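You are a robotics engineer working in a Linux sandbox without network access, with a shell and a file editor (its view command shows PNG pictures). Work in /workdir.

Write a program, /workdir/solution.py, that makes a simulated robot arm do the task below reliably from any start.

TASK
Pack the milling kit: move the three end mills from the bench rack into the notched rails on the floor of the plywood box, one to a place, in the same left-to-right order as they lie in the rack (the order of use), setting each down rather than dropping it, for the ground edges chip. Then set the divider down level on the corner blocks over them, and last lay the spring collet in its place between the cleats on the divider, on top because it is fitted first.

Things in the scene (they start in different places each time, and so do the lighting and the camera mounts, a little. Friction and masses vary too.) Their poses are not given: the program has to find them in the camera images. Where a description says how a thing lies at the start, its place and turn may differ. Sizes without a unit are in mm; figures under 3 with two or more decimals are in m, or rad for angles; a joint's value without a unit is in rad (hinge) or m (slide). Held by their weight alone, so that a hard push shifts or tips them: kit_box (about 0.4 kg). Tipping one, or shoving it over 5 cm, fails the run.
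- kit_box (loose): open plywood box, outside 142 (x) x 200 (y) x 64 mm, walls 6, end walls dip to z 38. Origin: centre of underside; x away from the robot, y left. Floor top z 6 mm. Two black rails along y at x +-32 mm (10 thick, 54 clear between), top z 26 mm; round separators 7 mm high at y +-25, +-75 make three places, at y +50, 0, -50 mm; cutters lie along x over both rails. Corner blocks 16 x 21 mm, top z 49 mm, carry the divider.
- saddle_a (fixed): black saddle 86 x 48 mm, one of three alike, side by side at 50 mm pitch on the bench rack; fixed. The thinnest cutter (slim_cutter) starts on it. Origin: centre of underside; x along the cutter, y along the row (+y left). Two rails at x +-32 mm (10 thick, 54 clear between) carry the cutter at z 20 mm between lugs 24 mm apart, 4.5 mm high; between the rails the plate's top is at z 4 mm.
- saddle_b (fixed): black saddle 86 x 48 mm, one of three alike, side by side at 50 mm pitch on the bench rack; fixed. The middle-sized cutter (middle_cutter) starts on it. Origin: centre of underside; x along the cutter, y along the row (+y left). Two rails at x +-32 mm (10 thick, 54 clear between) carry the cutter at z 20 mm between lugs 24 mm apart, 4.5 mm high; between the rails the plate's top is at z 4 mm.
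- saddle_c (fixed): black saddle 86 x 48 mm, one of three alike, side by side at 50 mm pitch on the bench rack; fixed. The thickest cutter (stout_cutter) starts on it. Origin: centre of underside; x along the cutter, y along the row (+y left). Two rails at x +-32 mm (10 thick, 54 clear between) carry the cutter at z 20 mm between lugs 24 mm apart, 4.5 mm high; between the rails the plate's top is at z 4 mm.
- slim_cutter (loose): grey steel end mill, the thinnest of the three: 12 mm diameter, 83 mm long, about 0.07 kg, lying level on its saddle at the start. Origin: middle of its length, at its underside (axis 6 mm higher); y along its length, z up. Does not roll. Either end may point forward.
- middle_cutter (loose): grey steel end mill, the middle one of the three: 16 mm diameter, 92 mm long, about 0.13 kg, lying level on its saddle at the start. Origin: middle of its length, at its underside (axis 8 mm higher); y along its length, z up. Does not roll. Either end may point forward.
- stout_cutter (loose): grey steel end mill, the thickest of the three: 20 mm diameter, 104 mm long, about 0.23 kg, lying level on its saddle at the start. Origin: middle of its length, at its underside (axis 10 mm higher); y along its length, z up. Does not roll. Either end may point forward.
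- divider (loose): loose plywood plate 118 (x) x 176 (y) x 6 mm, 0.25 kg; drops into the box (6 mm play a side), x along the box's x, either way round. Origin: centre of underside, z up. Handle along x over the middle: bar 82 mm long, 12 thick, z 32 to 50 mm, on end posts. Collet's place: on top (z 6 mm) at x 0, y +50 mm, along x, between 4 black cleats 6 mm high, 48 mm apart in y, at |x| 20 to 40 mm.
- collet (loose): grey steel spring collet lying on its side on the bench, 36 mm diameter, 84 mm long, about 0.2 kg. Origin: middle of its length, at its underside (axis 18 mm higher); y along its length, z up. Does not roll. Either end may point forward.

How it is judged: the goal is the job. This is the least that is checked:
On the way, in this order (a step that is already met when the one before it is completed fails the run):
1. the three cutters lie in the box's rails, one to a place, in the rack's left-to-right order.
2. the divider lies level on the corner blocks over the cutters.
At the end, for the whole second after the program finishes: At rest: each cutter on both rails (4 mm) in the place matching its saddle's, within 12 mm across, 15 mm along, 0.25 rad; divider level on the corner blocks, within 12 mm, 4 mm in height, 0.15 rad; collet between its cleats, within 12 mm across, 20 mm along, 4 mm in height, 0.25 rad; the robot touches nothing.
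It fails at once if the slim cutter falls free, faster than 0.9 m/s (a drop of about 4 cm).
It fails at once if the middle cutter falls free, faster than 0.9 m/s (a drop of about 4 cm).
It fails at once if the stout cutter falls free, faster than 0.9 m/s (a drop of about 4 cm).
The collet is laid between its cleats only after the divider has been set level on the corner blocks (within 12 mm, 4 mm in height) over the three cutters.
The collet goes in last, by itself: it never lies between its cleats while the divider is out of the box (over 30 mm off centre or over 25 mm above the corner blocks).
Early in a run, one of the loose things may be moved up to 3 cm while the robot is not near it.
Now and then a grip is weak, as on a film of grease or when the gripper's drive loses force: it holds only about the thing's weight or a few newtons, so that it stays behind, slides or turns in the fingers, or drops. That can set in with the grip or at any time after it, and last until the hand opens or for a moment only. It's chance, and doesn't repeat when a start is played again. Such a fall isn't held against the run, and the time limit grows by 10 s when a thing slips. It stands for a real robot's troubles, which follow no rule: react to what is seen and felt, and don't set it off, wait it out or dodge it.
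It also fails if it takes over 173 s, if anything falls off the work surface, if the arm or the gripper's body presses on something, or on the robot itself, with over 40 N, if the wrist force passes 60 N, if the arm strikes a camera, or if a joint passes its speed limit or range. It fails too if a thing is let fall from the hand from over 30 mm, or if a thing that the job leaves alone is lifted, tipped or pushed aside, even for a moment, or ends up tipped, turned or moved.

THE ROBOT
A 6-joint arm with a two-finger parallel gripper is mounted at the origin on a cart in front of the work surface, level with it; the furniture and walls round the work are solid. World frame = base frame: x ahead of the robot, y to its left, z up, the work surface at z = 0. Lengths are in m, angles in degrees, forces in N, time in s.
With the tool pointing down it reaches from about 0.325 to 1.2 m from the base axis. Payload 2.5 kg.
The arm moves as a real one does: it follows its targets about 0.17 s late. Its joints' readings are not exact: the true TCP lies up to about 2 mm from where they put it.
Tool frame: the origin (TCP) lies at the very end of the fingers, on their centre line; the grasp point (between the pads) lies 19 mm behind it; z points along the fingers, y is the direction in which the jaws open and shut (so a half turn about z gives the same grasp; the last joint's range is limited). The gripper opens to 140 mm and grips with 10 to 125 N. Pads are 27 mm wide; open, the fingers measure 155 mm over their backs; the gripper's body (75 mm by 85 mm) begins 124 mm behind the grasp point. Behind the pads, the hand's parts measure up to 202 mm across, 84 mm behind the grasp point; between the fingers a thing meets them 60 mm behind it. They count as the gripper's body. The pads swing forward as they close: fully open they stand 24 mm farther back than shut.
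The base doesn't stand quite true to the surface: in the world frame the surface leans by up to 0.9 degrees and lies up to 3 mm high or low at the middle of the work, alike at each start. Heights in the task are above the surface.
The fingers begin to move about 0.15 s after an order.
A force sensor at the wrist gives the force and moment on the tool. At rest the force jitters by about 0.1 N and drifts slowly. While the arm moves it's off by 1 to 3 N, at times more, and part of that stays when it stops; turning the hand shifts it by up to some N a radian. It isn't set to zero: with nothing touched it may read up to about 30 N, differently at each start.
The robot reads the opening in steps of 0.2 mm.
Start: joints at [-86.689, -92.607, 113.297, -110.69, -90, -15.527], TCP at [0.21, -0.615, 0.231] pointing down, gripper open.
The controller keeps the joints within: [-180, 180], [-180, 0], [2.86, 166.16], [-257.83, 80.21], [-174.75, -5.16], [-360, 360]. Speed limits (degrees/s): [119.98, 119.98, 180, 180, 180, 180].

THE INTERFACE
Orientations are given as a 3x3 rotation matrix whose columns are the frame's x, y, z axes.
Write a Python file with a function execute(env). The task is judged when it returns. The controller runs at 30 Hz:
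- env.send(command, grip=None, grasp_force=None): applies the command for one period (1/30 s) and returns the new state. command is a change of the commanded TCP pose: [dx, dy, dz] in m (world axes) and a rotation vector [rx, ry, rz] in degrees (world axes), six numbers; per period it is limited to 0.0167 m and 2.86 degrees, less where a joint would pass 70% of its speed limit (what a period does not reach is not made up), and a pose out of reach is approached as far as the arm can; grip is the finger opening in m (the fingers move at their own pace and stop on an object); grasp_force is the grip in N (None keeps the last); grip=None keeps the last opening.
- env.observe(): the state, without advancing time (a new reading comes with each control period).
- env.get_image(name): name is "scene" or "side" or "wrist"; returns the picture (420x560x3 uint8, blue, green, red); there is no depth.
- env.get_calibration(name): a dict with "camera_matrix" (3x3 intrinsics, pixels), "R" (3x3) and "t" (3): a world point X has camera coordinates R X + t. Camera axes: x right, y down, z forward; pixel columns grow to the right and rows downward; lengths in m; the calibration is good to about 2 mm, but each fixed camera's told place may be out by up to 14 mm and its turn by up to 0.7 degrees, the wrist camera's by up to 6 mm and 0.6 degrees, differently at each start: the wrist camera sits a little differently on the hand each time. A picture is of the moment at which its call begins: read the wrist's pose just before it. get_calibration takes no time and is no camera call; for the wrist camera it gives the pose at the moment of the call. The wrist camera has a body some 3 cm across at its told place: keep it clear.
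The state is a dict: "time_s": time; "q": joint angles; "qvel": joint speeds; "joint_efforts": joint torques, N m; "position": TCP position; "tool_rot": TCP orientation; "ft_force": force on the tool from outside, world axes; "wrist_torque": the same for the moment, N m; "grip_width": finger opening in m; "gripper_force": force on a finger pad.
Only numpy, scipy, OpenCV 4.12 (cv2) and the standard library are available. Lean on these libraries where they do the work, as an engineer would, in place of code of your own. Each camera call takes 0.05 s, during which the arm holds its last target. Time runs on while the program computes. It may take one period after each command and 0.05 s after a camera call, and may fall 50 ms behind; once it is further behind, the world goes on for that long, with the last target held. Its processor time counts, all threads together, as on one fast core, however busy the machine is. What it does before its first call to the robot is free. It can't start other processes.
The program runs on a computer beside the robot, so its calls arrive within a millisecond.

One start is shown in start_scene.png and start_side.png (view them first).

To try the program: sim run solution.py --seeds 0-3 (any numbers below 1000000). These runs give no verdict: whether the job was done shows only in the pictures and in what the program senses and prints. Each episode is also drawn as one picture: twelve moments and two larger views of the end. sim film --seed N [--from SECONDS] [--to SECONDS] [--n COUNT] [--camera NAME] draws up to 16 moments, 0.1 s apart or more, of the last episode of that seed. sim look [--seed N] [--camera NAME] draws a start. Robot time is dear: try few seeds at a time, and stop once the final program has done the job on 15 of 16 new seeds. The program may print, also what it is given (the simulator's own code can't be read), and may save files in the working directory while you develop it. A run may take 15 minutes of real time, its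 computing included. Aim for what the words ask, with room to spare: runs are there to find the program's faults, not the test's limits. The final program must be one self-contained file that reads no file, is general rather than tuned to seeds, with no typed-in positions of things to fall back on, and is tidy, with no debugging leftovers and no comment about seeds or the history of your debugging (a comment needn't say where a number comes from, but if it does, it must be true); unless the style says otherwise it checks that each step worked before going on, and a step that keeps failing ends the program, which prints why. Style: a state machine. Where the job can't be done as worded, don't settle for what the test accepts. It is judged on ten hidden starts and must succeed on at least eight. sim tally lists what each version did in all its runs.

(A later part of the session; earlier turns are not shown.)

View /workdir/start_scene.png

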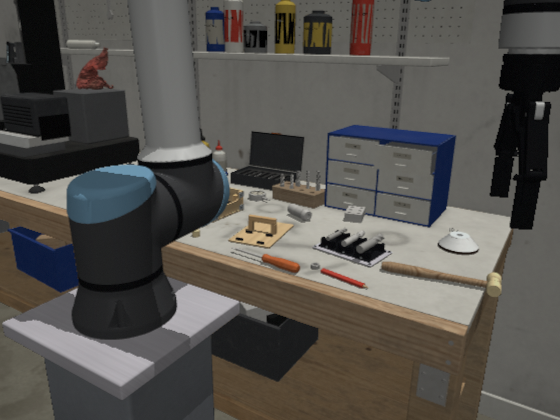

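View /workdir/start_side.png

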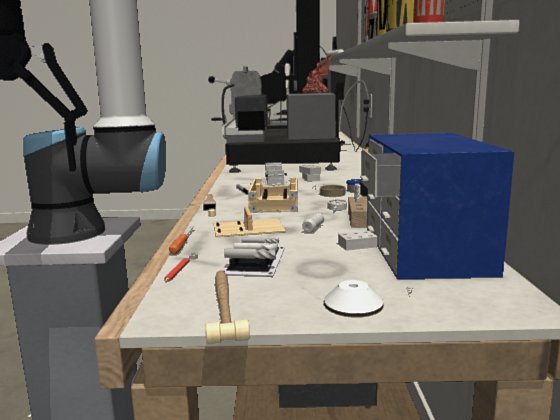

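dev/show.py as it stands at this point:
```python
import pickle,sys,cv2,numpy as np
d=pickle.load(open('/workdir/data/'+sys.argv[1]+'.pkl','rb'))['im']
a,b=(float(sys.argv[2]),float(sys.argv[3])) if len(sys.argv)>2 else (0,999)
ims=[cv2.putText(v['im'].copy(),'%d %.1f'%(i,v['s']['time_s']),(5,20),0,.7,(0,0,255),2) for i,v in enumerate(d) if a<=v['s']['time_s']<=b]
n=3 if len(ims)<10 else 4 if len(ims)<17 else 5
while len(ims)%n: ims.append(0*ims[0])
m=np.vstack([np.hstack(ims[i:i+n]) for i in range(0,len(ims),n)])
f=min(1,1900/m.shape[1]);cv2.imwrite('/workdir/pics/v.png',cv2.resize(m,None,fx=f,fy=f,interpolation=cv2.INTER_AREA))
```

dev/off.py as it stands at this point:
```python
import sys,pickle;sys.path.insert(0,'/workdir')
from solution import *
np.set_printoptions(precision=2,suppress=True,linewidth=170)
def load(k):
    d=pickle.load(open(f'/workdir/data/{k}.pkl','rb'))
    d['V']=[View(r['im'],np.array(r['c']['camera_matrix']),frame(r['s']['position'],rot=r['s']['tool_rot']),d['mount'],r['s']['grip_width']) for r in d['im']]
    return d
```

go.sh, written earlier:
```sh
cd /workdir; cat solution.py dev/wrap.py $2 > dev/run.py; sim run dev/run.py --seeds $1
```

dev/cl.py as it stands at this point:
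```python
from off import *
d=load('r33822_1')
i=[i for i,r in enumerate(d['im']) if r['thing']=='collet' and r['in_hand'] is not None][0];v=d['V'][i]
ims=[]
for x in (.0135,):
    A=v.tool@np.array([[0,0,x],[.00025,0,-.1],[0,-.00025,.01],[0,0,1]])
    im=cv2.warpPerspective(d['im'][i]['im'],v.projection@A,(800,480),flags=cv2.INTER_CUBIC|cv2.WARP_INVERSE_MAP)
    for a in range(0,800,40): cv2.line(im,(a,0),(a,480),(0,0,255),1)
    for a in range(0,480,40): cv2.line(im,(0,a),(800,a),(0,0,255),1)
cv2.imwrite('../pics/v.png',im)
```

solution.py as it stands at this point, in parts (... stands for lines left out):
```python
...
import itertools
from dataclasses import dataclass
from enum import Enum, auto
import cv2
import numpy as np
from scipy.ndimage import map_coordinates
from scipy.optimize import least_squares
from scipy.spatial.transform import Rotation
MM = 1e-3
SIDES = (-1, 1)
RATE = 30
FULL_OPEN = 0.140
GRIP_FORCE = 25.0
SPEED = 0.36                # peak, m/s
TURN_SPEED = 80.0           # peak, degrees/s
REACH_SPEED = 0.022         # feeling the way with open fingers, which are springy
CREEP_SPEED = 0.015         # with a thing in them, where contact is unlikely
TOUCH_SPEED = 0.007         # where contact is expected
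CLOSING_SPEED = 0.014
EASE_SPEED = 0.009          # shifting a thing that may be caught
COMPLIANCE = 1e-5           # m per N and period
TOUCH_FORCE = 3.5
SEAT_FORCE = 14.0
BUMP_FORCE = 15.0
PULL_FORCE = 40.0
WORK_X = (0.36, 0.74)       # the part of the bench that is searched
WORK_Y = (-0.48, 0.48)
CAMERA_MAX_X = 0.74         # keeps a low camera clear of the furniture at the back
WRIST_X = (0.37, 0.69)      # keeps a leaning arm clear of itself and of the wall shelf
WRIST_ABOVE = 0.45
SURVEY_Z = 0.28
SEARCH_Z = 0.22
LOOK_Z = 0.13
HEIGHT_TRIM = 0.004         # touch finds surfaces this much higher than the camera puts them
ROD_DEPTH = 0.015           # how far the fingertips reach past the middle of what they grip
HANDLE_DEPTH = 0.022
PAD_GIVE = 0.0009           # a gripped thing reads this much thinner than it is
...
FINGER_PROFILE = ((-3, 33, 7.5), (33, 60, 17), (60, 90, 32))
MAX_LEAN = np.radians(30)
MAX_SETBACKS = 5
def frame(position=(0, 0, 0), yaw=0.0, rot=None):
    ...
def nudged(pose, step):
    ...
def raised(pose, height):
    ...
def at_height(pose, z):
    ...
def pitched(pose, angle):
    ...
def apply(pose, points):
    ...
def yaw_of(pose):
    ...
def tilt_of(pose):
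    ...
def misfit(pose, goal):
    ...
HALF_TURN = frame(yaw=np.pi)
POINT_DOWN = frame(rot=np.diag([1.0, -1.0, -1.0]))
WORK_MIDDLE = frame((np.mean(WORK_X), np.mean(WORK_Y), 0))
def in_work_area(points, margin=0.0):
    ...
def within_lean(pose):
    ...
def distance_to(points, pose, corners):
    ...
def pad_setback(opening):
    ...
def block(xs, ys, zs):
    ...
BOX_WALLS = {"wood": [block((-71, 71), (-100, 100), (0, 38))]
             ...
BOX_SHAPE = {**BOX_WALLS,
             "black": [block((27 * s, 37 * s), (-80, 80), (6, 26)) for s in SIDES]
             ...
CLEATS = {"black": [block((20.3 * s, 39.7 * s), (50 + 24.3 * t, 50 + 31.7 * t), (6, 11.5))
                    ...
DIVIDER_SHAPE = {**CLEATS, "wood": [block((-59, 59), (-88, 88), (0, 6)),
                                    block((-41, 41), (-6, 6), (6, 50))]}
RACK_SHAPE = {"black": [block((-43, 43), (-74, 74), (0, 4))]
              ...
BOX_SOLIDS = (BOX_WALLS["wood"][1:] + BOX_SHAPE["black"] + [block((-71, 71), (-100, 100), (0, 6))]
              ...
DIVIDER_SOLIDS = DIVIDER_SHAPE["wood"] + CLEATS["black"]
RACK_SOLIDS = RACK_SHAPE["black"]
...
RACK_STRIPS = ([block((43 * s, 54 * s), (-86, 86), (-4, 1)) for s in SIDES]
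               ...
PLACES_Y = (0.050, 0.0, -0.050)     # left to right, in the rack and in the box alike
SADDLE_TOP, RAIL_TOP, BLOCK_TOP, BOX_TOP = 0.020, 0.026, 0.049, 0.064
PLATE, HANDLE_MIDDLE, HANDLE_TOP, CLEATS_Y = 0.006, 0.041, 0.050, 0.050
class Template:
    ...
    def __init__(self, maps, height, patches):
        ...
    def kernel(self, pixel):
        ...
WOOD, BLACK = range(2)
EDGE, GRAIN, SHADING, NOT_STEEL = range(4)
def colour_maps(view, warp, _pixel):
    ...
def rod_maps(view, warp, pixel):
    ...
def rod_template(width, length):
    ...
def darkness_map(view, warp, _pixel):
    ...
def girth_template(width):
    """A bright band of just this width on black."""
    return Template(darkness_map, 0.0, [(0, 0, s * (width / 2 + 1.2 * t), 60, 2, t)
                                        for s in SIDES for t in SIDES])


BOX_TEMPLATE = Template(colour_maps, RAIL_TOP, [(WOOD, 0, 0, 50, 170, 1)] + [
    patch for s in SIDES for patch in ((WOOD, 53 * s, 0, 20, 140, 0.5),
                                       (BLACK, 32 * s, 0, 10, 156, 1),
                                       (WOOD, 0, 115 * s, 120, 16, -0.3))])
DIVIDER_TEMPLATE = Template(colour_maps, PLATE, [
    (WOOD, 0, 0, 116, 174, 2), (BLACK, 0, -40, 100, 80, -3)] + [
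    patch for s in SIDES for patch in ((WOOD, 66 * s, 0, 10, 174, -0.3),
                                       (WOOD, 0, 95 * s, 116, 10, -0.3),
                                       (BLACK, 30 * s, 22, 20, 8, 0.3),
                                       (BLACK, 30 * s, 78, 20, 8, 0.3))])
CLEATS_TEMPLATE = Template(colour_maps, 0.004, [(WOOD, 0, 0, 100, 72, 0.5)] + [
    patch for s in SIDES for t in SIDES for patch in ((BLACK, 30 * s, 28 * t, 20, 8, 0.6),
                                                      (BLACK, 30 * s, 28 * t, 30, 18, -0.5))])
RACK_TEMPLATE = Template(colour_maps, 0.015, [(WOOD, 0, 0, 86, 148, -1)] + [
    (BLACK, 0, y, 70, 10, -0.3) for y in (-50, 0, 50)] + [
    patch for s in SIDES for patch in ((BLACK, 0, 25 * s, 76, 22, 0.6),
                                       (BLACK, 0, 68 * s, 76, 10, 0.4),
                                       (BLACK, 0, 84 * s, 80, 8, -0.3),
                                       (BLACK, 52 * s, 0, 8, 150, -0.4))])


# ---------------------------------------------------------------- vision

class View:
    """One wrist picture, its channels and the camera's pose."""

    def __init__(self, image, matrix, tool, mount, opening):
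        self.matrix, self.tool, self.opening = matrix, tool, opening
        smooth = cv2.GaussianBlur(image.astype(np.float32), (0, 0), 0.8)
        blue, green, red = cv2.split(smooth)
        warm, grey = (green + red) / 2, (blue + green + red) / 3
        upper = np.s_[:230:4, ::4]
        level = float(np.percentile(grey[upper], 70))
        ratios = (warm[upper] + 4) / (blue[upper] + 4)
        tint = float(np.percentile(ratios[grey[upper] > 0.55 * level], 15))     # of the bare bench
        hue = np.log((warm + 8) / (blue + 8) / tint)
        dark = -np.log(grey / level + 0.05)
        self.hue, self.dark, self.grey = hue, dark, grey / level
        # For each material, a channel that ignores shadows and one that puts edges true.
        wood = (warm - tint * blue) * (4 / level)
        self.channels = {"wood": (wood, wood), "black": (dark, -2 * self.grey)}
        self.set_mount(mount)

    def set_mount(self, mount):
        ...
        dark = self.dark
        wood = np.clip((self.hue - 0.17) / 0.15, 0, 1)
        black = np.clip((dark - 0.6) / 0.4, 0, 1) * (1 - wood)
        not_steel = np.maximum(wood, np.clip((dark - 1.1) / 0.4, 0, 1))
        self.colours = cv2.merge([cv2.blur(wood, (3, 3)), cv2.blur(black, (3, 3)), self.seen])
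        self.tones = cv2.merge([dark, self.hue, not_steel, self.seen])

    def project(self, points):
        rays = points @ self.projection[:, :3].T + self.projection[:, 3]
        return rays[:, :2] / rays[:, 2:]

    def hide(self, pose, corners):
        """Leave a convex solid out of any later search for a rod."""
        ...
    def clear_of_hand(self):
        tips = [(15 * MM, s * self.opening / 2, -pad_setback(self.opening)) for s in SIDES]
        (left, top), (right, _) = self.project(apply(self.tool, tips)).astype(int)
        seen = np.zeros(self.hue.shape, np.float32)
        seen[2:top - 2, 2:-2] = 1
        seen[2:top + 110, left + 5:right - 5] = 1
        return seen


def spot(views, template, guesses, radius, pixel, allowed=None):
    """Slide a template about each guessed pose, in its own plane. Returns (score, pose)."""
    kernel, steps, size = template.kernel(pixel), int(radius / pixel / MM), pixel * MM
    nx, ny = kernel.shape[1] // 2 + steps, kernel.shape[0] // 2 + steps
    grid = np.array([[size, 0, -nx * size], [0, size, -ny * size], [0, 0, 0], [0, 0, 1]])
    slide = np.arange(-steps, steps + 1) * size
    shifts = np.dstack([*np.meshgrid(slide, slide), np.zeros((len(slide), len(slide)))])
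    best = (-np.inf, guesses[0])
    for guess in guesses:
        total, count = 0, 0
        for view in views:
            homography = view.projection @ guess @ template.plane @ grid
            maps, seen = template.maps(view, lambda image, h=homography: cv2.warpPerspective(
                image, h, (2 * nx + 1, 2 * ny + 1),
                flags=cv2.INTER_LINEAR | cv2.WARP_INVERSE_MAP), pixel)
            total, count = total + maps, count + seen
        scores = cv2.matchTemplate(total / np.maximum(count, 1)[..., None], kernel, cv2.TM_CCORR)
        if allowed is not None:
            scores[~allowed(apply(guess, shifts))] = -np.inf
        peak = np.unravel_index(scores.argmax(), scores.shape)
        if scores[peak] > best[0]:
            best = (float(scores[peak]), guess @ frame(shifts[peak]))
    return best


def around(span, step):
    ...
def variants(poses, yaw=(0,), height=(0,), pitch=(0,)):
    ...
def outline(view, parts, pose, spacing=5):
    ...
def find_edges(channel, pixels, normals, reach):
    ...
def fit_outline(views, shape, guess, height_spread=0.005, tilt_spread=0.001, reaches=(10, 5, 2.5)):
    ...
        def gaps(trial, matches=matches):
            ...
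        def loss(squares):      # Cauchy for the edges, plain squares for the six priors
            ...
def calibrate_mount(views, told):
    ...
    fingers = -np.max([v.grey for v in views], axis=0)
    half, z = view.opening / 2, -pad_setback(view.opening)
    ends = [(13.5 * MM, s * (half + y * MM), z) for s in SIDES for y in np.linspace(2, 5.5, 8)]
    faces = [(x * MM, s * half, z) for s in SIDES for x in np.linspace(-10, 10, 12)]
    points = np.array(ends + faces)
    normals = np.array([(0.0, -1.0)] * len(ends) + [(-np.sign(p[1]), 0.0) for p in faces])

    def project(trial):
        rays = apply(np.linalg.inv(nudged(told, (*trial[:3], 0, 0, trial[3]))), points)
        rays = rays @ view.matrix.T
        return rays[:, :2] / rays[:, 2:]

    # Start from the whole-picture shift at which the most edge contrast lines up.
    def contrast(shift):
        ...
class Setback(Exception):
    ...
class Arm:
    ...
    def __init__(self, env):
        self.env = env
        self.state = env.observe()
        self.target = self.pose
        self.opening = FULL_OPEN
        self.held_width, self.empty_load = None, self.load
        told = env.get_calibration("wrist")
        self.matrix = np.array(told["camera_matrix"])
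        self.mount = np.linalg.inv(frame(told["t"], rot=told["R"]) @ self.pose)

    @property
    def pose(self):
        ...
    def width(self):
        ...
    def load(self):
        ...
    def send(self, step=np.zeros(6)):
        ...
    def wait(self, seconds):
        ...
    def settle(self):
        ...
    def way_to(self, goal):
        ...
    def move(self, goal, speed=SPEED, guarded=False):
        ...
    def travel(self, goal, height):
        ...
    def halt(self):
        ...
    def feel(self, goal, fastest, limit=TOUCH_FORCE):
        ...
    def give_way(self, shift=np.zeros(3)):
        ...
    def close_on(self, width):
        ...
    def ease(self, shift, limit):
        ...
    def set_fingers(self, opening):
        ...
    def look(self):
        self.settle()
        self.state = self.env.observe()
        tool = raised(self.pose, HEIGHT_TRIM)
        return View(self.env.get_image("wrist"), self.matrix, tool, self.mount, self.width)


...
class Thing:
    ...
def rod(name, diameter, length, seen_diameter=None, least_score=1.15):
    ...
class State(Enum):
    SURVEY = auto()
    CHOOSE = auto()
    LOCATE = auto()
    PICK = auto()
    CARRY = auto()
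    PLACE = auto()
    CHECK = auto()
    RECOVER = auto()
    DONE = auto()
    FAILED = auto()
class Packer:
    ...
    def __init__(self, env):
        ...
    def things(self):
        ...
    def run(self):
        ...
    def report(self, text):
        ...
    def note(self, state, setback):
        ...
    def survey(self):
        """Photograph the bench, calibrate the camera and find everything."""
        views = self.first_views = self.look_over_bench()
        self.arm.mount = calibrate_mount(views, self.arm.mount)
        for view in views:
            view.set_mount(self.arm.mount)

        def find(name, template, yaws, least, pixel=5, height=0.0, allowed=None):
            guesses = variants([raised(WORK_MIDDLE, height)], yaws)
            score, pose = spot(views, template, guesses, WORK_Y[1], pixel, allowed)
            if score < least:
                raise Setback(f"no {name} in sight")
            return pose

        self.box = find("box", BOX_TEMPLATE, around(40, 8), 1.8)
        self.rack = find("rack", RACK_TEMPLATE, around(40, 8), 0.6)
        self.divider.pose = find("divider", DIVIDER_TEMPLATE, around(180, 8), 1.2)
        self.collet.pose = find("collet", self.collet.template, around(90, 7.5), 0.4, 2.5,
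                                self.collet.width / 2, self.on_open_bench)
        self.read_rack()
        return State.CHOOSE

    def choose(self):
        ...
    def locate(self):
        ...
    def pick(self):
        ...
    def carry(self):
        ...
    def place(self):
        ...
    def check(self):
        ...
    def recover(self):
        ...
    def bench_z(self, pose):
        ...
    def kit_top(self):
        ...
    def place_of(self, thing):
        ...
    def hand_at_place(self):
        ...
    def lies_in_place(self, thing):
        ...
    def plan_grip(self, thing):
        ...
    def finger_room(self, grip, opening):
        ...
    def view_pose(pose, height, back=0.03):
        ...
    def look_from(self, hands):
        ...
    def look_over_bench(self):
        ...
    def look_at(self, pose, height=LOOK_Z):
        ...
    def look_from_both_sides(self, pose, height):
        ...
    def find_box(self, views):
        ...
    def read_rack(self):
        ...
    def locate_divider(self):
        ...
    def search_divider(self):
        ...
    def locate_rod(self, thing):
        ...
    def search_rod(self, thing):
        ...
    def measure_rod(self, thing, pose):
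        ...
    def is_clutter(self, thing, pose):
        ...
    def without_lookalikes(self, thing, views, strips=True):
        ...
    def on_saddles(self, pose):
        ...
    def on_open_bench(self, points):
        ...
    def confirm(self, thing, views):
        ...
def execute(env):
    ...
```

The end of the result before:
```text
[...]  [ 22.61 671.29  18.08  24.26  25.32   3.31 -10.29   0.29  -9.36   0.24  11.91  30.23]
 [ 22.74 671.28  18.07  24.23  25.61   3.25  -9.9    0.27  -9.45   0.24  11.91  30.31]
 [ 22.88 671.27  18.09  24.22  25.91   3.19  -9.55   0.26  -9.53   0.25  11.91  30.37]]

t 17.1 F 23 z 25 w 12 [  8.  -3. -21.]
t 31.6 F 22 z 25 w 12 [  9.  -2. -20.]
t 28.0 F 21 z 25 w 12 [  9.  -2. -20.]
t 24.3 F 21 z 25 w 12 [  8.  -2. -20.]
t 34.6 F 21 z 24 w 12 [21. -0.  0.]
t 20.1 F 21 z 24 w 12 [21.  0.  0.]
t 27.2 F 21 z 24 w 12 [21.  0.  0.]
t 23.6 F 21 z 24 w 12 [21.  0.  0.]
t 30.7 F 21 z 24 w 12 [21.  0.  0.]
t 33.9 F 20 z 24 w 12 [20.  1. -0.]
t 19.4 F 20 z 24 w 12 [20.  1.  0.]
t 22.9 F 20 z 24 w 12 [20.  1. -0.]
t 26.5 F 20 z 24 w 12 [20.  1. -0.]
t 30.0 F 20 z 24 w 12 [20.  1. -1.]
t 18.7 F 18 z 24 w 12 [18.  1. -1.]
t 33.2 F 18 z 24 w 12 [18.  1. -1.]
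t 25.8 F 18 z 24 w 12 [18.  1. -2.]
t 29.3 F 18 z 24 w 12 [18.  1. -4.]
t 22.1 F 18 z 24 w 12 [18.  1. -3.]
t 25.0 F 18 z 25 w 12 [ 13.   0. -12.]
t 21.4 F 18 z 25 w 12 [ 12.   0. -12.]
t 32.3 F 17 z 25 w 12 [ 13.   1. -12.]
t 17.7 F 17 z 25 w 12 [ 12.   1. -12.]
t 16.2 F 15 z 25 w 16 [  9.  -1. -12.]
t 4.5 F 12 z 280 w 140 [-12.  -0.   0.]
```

```bash
cd /workdir; cat > dev/h2.py <<'E'

def hook(P,env):
    P.choose=lambda:(setattr(P,'thing',P.divider),State.LOCATE)[1]
    def carry():
        a=P.arm;x0=a.pose[:3,3].copy()
        def drive(F,sec,yawrate=lambda t:0,name=''):
            pk=0
            for i in range(int(sec*30)):
                t=i/30;ex=a.load-a.empty_load;pk=max(pk,np.linalg.norm(ex))
                a.send(np.r_[(np.array(F(t))+ex)*1e-5,0,0,yawrate(t)/30])
                if a.pose[0,3]<x0[0]-.025: break
            print(name,np.round((a.pose[:3,3]-x0)*1e3,1),'yaw %.1f'%np.degrees(yaw_of(a.pose)),np.round(a.load-a.empty_load),'peak %.0f'%pk,a.width)
        drive(lambda t:(-42,0,0),2.5,name='pull42')
        drive(lambda t:(-30,0,15),2,name='pull+up')
        drive(lambda t:(-30,0,-20),2,name='pull+down')
        for k in range(3):
          for sgn in (1,-1): drive(lambda t:(-32,28*sgn,0),1.3,lambda t:-sgn*.06,name='rock%d'%sgn)
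        return State.DONE
    P.carry=carry
E
bash dev/go.sh 109 dev/h2.py
```

```text
seed 109: ran (32.32 s, 2.44 s of it while the program computed)
  peaks (forces smoothed over 0.04 s; joint_speed as a share of its limit): {'wrist_N': 71.39, 'joint_speed': 0.42}
  printed:
    pull42 [-1.8 -1.4  1.9] yaw 85.1 [42. -0. -0.] peak 42 0.011908
    pull+up [-1.5 -2.5  7.9] yaw 85.0 [30. -2. -2.] peak 42 0.011908
    pull+down [-1.6 -3.9 -0.2] yaw 85.1 [30. -2.  4.] peak 30 0.011908
    rock1 [-1.1  3.1 -0.4] yaw 81.1 [34. -8.  1.] peak 34 0.011908
    rock-1 [-1.6 -4.6 -0.3] yaw 84.5 [30.  1.  1.] peak 34 0.011908
    rock1 [-1.3  1.2  0.2] yaw 81.1 [33. -7.  1.] peak 34 0.011908
    rock-1 [-1.8 -6.6  0.3] yaw 84.5 [30.  1.  1.] peak 34 0.011908
    rock1 [-1.5 -0.9  0.8] yaw 81.1 [33. -8.  1.] peak 34 0.011908
    rock-1 [-2.  -8.7  0.9] yaw 84.5 [30.  1.  1.] peak 34 0.011908
      32.2 s  the kit is packed
    log r25432_2
seed 109 drawn, picture: /workdir/pics/film_43_109.png
1 run
```

```bash
cd /workdir; sim run solution.py --seeds 200-207 | grep -v "cutter is packed\|divider is packed\|collet is packed\|drawn"
```

```text
seed 200: ran (7.17 s, 0.32 s of it while the program computed)
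  peaks (forces smoothed over 0.04 s; joint_speed as a share of its limit): {'wrist_N': 1.3, 'joint_speed': 0.31}
  printed:
       5.5 s  SURVEY the bench: no divider in sight
       5.5 s  giving up: SURVEY the bench: no divider in sight
seed 201: ran (105.65 s, 1.58 s of it while the program computed)
  peaks (forces smoothed over 0.04 s; joint_speed as a share of its limit): {'wrist_N': 10.15, 'joint_speed': 0.42}
  printed:
     104.3 s  the kit is packed
seed 202: ran (122.75 s, 2.15 s of it while the program computed)
  peaks (forces smoothed over 0.04 s; joint_speed as a share of its limit): {'wrist_N': 10.92, 'joint_speed': 0.56}
  printed:
      74.1 s  CARRY divider: it slipped out of the fingers
     121.4 s  the kit is packed
seed 203: ran (104.39 s, 1.82 s of it while the program computed)
  peaks (forces smoothed over 0.04 s; joint_speed as a share of its limit): {'wrist_N': 12.11, 'joint_speed': 0.58}
  printed:
     103.0 s  the kit is packed
seed 204: ran (105.63 s, 2.53 s of it while the program computed)
  peaks (forces smoothed over 0.04 s; joint_speed as a share of its limit): {'wrist_N': 9.1, 'joint_speed': 0.61}
  printed:
     104.3 s  the kit is packed
seed 205: stopped at 173.01 s: out of time (173.01 s, 11.03 s of it while the program computed)
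  peaks (forces smoothed over 0.04 s; joint_speed as a share of its limit): {'wrist_N': 21.67, 'joint_speed': 0.52}
  printed:
      92.5 s  PICK collet: the fingers closed to 14 mm
     107.2 s  PICK collet: the fingers closed to 14 mm
     121.4 s  PICK collet: the fingers closed to 14 mm
     135.0 s  PICK collet: the fingers closed to 14 mm
     148.9 s  PICK collet: the fingers closed to 14 mm
seed 206: ran (117.73 s, 2.48 s of it while the program computed)
  peaks (forces smoothed over 0.04 s; joint_speed as a share of its limit): {'wrist_N': 10.45, 'joint_speed': 0.6}
  printed:
      55.0 s  CARRY middle cutter: it slipped out of the fingers
     116.4 s  the kit is packed
seed 207: ran (117.52 s, 2.04 s of it while the program computed)
  peaks (forces smoothed over 0.04 s; joint_speed as a share of its limit): {'wrist_N': 10.89, 'joint_speed': 0.54}
  printed:
      14.6 s  CARRY slim cutter: it slipped out of the fingers
      37.4 s  slim cutter gave way in the fingers as it was set down
     116.2 s  the kit is packed
8 run
```

```bash
cd /workdir; cat > dev/h.py <<'E'

def hook(P,env):
    def choose():
        P.thing=P.collet;P.locate_rod(P.collet);return State.DONE
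    P.choose=choose
E
for s in 200 205; do bash dev/go.sh $s dev/h.py | grep log;  k=$(ls -t data/*.log | head -1 | xargs basename | cut -d. -f1); grep -v "r0.006 px1 -> .* tilt 0.0x" data/$k.log | cut -c1-90 | (head -6; tail -2); python3 dev/show.py $k; mv pics/v.png pics/v$s.png; done;  python3 -c "
import cv2,numpy as np;cv2.imwrite('pics/v.png',np.vstack([cv2.imread('pics/v200.png'),cv2.imread('pics/v205.png')]))"; sim film --seed 205 --from 0 --to 1 --n 1 >/dev/null
```

View /workdir/pics/v.png

```bash
cd /workdir; ls -t pics | head -20; tail -3 $(ls -t data/*.log | head -1)
```

```text
    log r26660_0
   5.5 spot n11 r0.48 px5 -> 2.97 [ 573.2 -230.5    0. ] yaw -8.0 tilt 0.0
   5.5 spot n11 r0.48 px5 -> 1.14 [570. 225.   0.] yaw 0.0 tilt 0.0
   5.5 spot n46 r0.48 px5 -> 1.12 [ 616.8 -273.5    0. ] yaw 84.0 tilt 0.0
   5.5 ** SURVEY the bench: no divider in sight
   5.5 ** giving up: SURVEY the bench: no divider in sight
    log r12907_0
   5.5 spot n11 r0.48 px5 -> 3.62 [ 577.4 -236.1    0. ] yaw -8.0 tilt 0.0
   5.5 spot n11 r0.48 px5 -> 1.22 [604.7 209.4   0. ] yaw -8.0 tilt 0.0
   5.5 spot n46 r0.48 px5 -> 2.34 [475.   -2.6   0. ] yaw 92.0 tilt 0.0
   5.5 spot n25 r0.48 px2.5 -> 0.84 [392.8 434.2  18. ] yaw 82.5 tilt 0.0
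   8.5 spot n7 r0.02 px2 -> 1.66 [606.4 207.2   0. ] yaw -8.0 tilt 0.0
   8.5 fit -> 0.85 [606.2 206.9   4.4] yaw -9.1 tilt 0.0
```

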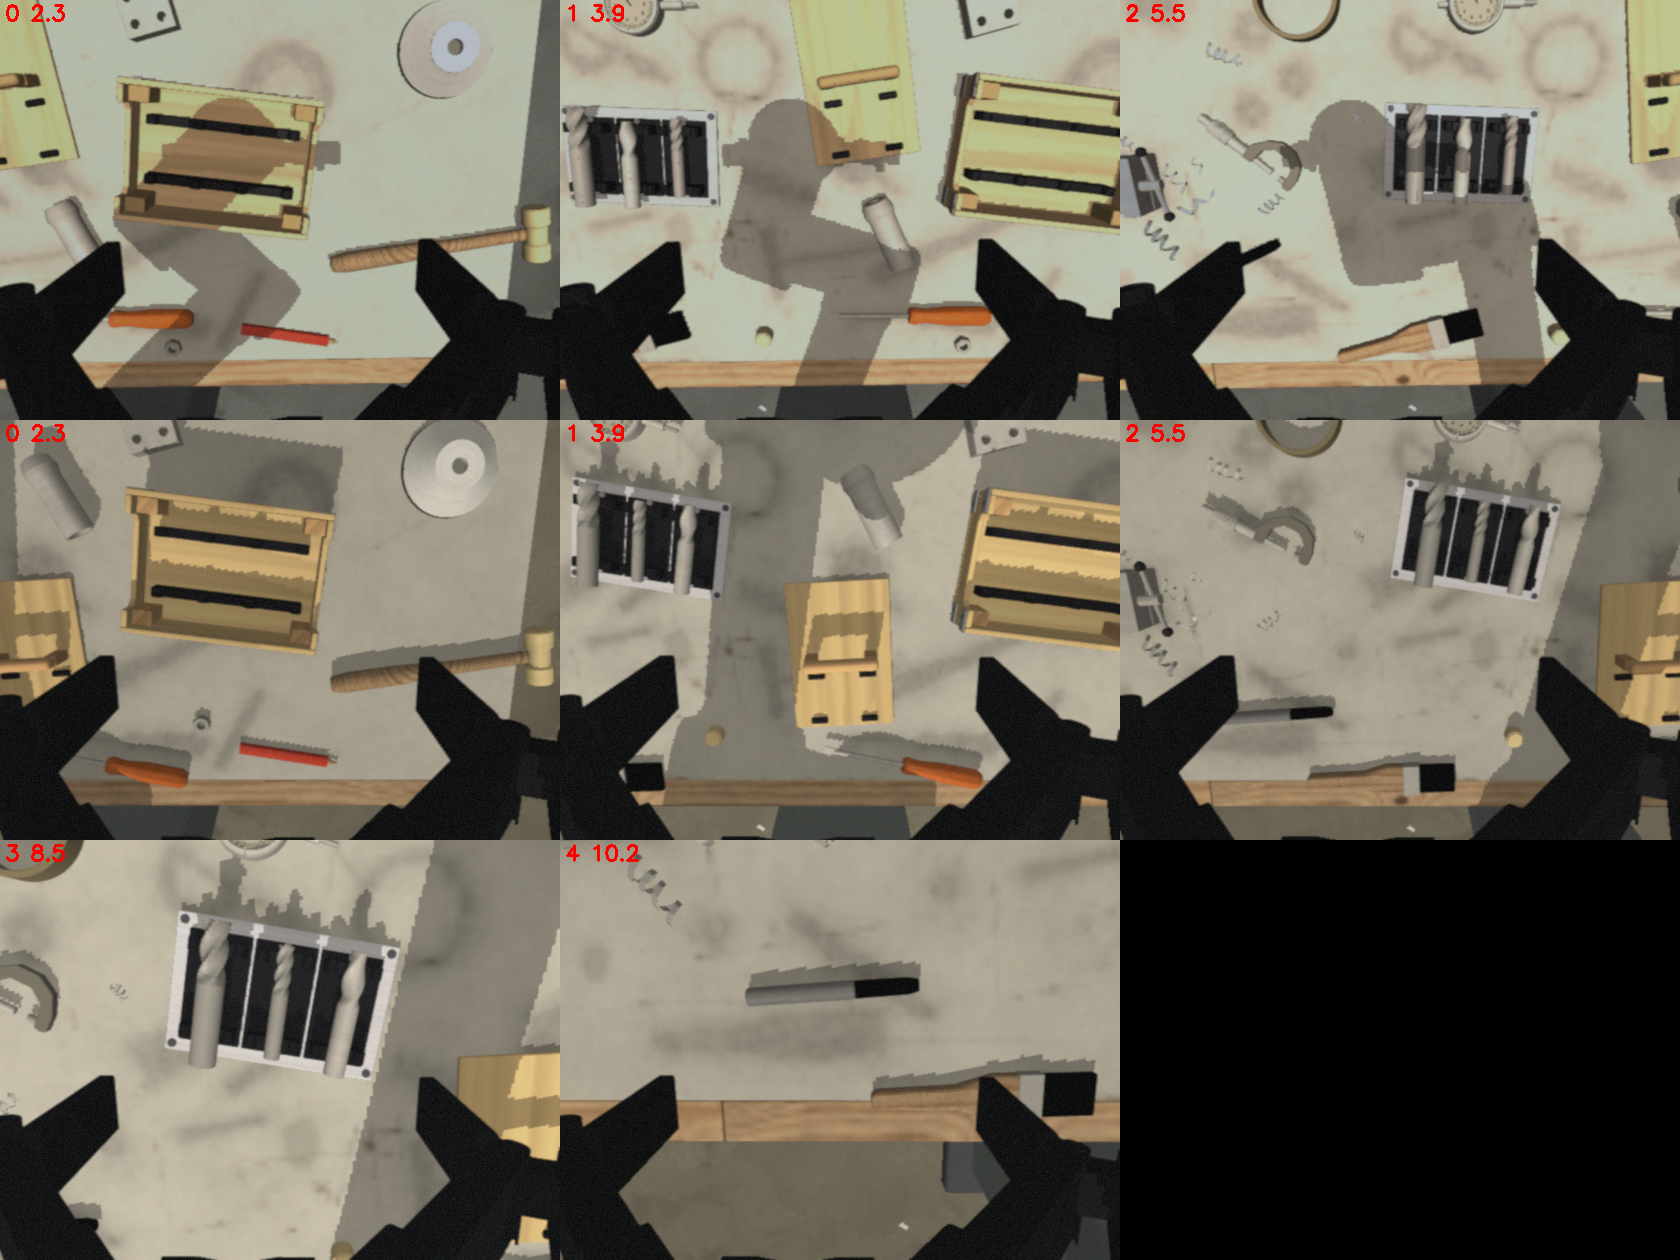

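```text
part_3_205.png
v.png
v205.png
film_53_205.png
v200.png
film_52_200.png
film_51_207.png
film_51_206.png
film_51_205.png
film_51_204.png
film_51_203.png
film_51_202.png
film_51_201.png
film_51_200.png
film_43_109.png
film_42_109.png
film_41_109.png
part_2_109.png
film_40_111.png
film_40_110.png
  10.2 spot n11 r0.045 px1.5 -> 1.18 [392.3 459.8  18. ] yaw 94.5 tilt 0.0
  10.2 spot n7 r0.006 px1 -> 1.20 [393.3 459.9  18. ] yaw 96.0 tilt 0.0
  10.2 ** the kit is packed
```

```bash
cd /workdir/dev; cat > cl.py <<'E'
from off import *
import glob,os,solution
fs={os.path.basename(f)[:6]:os.path.basename(f)[:-4] for f in sorted(glob.glob('/workdir/data/r*.pkl'),key=os.path.getmtime)}
ims=[]
for k in fs.values():
    d=load(k);v=d['V'][1];h=v.hue[:235];g=v.grey[:235]
    H=np.histogram2d(g.ravel(),h.ravel(),bins=(70,100),range=((0,1.4),(-.2,.8)))[0]
    im=cv2.resize(np.clip(np.log1p(H)*32,0,255).astype(np.uint8)[::-1],None,fx=3,fy=3,interpolation=0);im=cv2.cvtColor(im,8)
    for x in (.1,.17,.32): cv2.line(im,(int((x+.2)*300),0),(int((x+.2)*300),210),(0,0,255),1)
    ims.append(cv2.putText(im,k,(5,15),0,.5,(0,255,0)))
while len(ims)%5: ims.append(0*ims[0])
cv2.imwrite('../pics/v.png',np.vstack([np.hstack(ims[i:i+5]) for i in range(0,len(ims),5)]))
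E
python3 cl.py
```

View /workdir/pics/v.png

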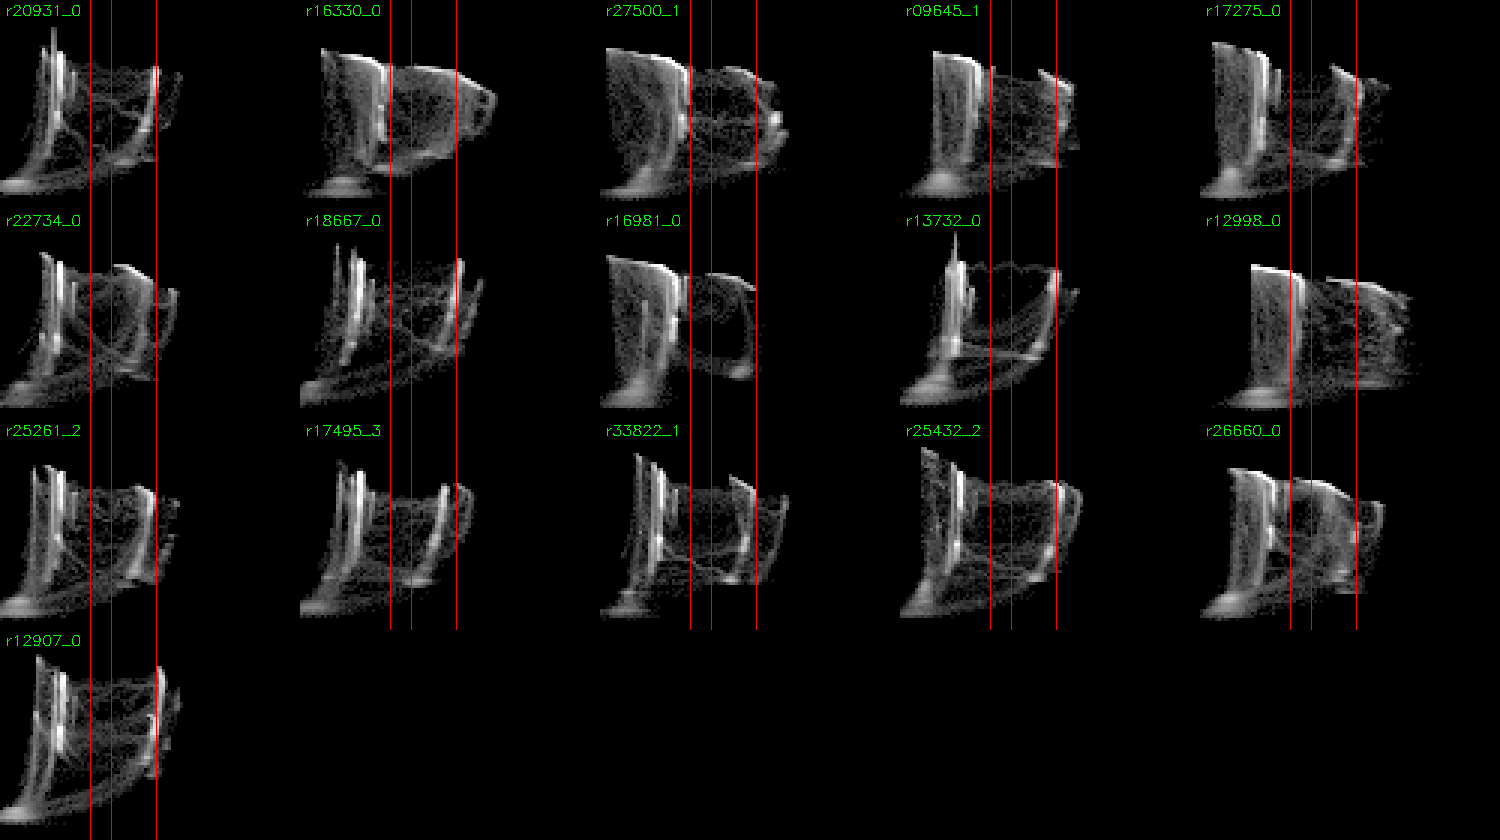

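```bash
cd /workdir/dev; cat > cl.py <<'E'
from off import *
import glob,os,solution
fs={os.path.basename(f)[:6]:os.path.basename(f)[:-4] for f in sorted(glob.glob('/workdir/data/r*.pkl'),key=os.path.getsize)}
for k in fs.values():
    d=pickle.load(open(f'/workdir/data/{k}.pkl','rb'));o=[]
    for r in d['im'][:16]:
        f=cv2.GaussianBlur(r['im'].astype(np.float32),(0,0),.8)[:230:4,::4];g=f.mean(2);lv=np.percentile(g,70)
        h=np.log(((f[...,1]+f[...,2])/2+8)/(f[...,0]+8))[g>.55*lv];lo=np.percentile(h,15)
        o.append(np.percentile(h[h<lo+.15],75))
    print(k,np.round(np.array(o)*100).astype(int))
E
python3 cl.py
```

```text
r26660_0 [11 14 13]
r12907_0 [13 13 13 13 13]
r25432_1 [12 12 12 12 12]
r09645_0 [ 8 10 10 10 10  8  8 10  8  8 10  8  8 10  9  9]
r27500_0 [15 16 16 15 15 13 12 15 14 13 15 14 13 16 14 16]
r17495_1 [16 16 16 16 16 15 16 16 16 16 16 16 15 15 16 15]
r25261_2 [12 12 12 12 12 10 12 12 10 12 11 10 12 12 12 11]
r16330_0 [ 8 12 13 13 13  7  9 13  7  9 13  7 10 12  9 13]
r18667_0 [20 20 20 20 20 19 20 20 19 20 20 19 20 20 20 20]
r33822_1 [ 9 10  9  9  9  8  8  9  6  9  9  9  6  8  9  6]
r22734_0 [12 12 12 12 12  9 12 12  9 12 12 10 12 12 12 12]
r12998_0 [6 9 7 6 6 7 9 5 8 9 5 8 9 9 9 9]
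r16981_0 [14 15 15 15 15 15 15 15 15 15 15 15 15 15 15 15]
r13732_0 [13 13 13 13 13 12 13 13 13 13 13 12 13 13 12 13]
r20931_0 [13 13 13 13 13 12 13 13 13 12 12 13 13 12 13 13]
r17275_0 [12 12 12 12 12 11 13 12 12 12 12 10 13 12 10 13]
```

```bash
cd /workdir; python3 - <<'E'
s=open('solution.py').read()
def rep(a,b,n=1):
    global s
    assert s.count(a)>=1,a
    s=s.replace(a,b)
def cut(a,b,new):
    global s
    i=s.index(a);j=s.index(b,i);s=s[:i]+new+s[j:]
cut("    def __init__(self, image, matrix","    def project(",'''    def __init__(self, image, matrix, tool, opening):
        self.matrix, self.tool, self.opening = matrix, tool, opening
        blue, green, red = cv2.split(cv2.GaussianBlur(image.astype(np.float32), (0, 0), 0.8))
        grey = (blue + green + red) / 3
        level = float(np.percentile(grey[ABOVE_FINGERS], 70))
        self.grey = grey / level
        self.warm, self.blue = ((green + red) / 2 + 8) / level, (blue + 8) / level

    def bench_tint(self):
        """Warm over blue of the bare bench; glare makes it read low."""
        tints = (self.warm / self.blue)[ABOVE_FINGERS][self.grey[ABOVE_FINGERS] > 0.55]
        return float(np.percentile(tints[tints < 1.16 * np.percentile(tints, 15)], 75))

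    def develop(self, mount, tint):
        """Work out the channels, given the camera's place on the hand and the bench's tint."""
        self.projection = self.matrix @ np.linalg.inv(self.tool @ mount)[:3]
        self.seen = self.clear_of_hand()
        hue, dark = np.log(self.warm / self.blue / tint), -np.log(self.grey + 0.05)
        wood = np.clip((hue - 0.06) / 0.08, 0, 1)
        black = np.clip((dark - 0.6) / 0.4, 0, 1) * (1 - wood)
        not_steel = np.maximum(wood, np.clip((dark - 1.1) / 0.4, 0, 1))
        self.colours = cv2.merge([cv2.blur(wood, (3, 3)), cv2.blur(black, (3, 3)), self.seen])
        self.tones = cv2.merge([dark, hue, not_steel, self.seen])
        # For each material's outline, a channel to search in and one that puts edges true.
        warmth = 4 * (self.warm - tint * self.blue)
        self.channels = {"wood": (warmth, warmth), "black": (dark, -2 * self.grey)}

''')
rep("np.zeros(self.hue.shape","np.zeros(self.grey.shape")
rep('"""One wrist picture, its channels and the camera\'s pose."""','"""One wrist picture with the hand\'s pose. Call develop() before searching it."""')
rep("class View:","ABOVE_FINGERS = np.s_[:230:4, ::4]\n\n\nclass View:")
rep('''        return View(self.env.get_image("wrist"), self.matrix, tool, self.mount, self.width)
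''','''        view = View(self.env.get_image("wrist"), self.matrix, tool, self.width)
        view.develop(self.mount, self.tint)
        return view
''')
rep('''@ self.pose)

    @property''','''@ self.pose)
        self.tint = 1.0

    @property''')
rep('''        for view in views:
            view.set_mount(self.arm.mount)
''','''        self.arm.tint = max(view.bench_tint() for view in views)
        for view in views:
            view.develop(self.arm.mount, self.arm.tint)
''')
open('solution.py','w').write(s)
E
cat > dev/off.py <<'E'
import sys,pickle,glob,os;sys.path.insert(0,'/workdir')
from solution import *
np.set_printoptions(precision=2,suppress=True,linewidth=170)
def load(k):
    d=pickle.load(open(f'/workdir/data/{k}.pkl','rb'))
    d['V']=[View(r['im'],np.array(r['c']['camera_matrix']),raised(frame(r['s']['position'],rot=r['s']['tool_rot']),.004),r['s']['grip_width']) for r in d['im']]
    t=max(v.bench_tint() for v in d['V'][:3])
    for v in d['V']: v.develop(d['mount'],t)
    return d
KEYS=list({os.path.basename(f)[:6]:os.path.basename(f)[:-4] for f in sorted(glob.glob('/workdir/data/r*.pkl'),key=os.path.getsize)}.values())
E
cd dev; cat > cl.py <<'E'
from off import *
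def smooth_maps(view,warp,pixel):
    maps,seen=rod_maps(view,warp,pixel)
    d=cv2.GaussianBlur(warp(view.tones)[...,0],(0,0),1.0/pixel)
    c=abs(cv2.Sobel(d,-1,0,2,scale=1/4/pixel**2))
    maps[...,3]=np.maximum(maps[...,3],seen*np.clip((c-K0)/K0,0,1));return maps,seen
T0=rod_template(31,84);T1=rod_template(31,84);T1.maps=smooth_maps;K0=.012
for k in KEYS:
    d=load(k);V=d['V'][:3];o=[]
    for t,y in ((BOX_TEMPLATE,around(40,8)),(RACK_TEMPLATE,around(40,8)),(DIVIDER_TEMPLATE,around(180,8))):
        o.append(spot(V,t,variants([WORK_MIDDLE],y),.48,5))
    box,rack=o[0][1],o[1][1]
    ob=lambda p:in_work_area(p)&(distance_to(p,box,BOX_WALLS['wood'][0])>.01)&(distance_to(p,rack,RACK_SOLIDS[0])>.028)
    G=variants([raised(WORK_MIDDLE,.018)],around(90,7.5));lo,hi=sorted((box[1,3],rack[1,3]))
    s,c=spot(V[1:2],T0,G,.48,2.5,lambda p:ob(p)&(p[...,1]>lo)&(p[...,1]<hi)&(p[...,0]>.41));r=[]
    far=lambda p:ob(p)&(np.linalg.norm(p[...,:2]-c[:2,3],axis=-1)>.07)
    for t in (T0,T1):
        g=variants([c],around(15,7.5))
        r+=[spot(V,t,g,.03,2.5)[0],spot(V,t,G,.48,2.5,far)[0],max(spot([v],t,g,.03,2.5)[0] for v in V),max(spot([v],t,G,.48,2.5,far)[0] for v in V)]
    cl=[(v,) for v,im in zip(d['V'],d['im']) if im['thing']=='collet' and im['in_hand'] is None]
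    q=[]
    if k.startswith('r12907'): cl=[(d['V'][4],)];c=frame((.393,.46,.018),np.radians(96))
    if cl: q=[spot(cl[0],t,variants([c],around(15,3)),.04,1)[0] for t in (T0,T1)]
    print(k,np.array([x[0] for x in o]),np.round(c[:2,3]*1e3),'T0 all/false/best1/false',np.array(r[:4]),'T1',np.array(r[4:]),'close',np.array(q))
E
python3 cl.py
```

```text
r26660_0 [3.66 1.14 1.92] [480. -58.] T0 all/false/best1/false [1.54 0.89 1.61 0.85] T1 [1.44 0.74 1.46 0.85] close []
r12907_0 [3.6  1.22 2.27] [393. 460.] T0 all/false/best1/false [0.77 0.84 1.29 0.84] T1 [0.72 0.79 1.2  0.79] close [1.21 0.82]
r25432_1 [3.58 1.32 2.07] [484. -24.] T0 all/false/best1/false [1.46 0.86 1.58 0.92] T1 [1.42 0.76 1.49 0.87] close []
r09645_0 [3.53 1.06 2.38] [665. -69.] T0 all/false/best1/false [1.55 0.88 1.74 1.01] T1 [1.48 0.86 1.64 0.9 ] close [1.83 1.77]
r27500_0 [3.48 1.27 2.39] [ 620. -113.] T0 all/false/best1/false [1.57 0.92 1.88 1.03] T1 [1.5  0.72 1.77 0.94] close [1.52 1.17]
r17495_1 [3.42 1.56 2.45] [425.  11.] T0 all/false/best1/false [1.68 1.05 1.68 1.05] T1 [1.66 0.89 1.66 1.  ] close [1.83 1.81]
r25261_2 [2.54 1.38 2.34] [647.   1.] T0 all/false/best1/false [1.69 0.87 1.94 0.95] T1 [1.62 0.83 1.86 0.94] close [1.82 1.75]
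r16330_0 [3.32 1.35 2.27] [ 545. -101.] T0 all/false/best1/false [1.44 0.82 1.63 0.83] T1 [1.39 0.72 1.52 0.73] close [1.55 1.48]
r18667_0 [3.81 1.48 2.36] [657. -37.] T0 all/false/best1/false [1.2  1.07 1.38 1.07] T1 [1.16 0.78 1.32 0.78] close [1.4  1.33]
r33822_1 [2.49 0.95 2.4 ] [640. -60.] T0 all/false/best1/false [1.56 0.95 1.81 0.95] T1 [1.48 0.75 1.75 0.75] close [1.72 1.67]
r22734_0 [3.64 1.48 2.35] [495.  33.] T0 all/false/best1/false [1.25 0.83 1.74 0.92] T1 [1.01 0.74 1.63 0.82] close [1.92 1.84]
r12998_0 [2.68 1.36 2.25] [647.  15.] T0 all/false/best1/false [1.56 0.87 1.78 0.87] T1 [1.4  0.74 1.65 0.79] close [1.84 1.71]
r16981_0 [3.27 1.17 2.11] [649.  -9.] T0 all/false/best1/false [1.5  0.87 1.62 0.92] T1 [1.41 0.72 1.52 0.89] close [1.49 1.29]
r13732_0 [3.57 1.3  2.05] [668.  41.] T0 all/false/best1/false [1.15 0.97 1.39 0.97] T1 [1.14 0.67 1.37 0.7 ] close [1.25 1.23]
r20931_0 [3.52 1.47 2.34] [657.   9.] T0 all/false/best1/false [1.19 0.84 1.45 1.  ] T1 [1.15 0.71 1.44 0.98] close [1.72 1.68]
r17275_0 [3.74 1.2  2.24] [611.  47.] T0 all/false/best1/false [1.08 0.87 1.86 0.93] T1 [0.87 0.78 1.78 0.84] close [1.38 1.25]
```

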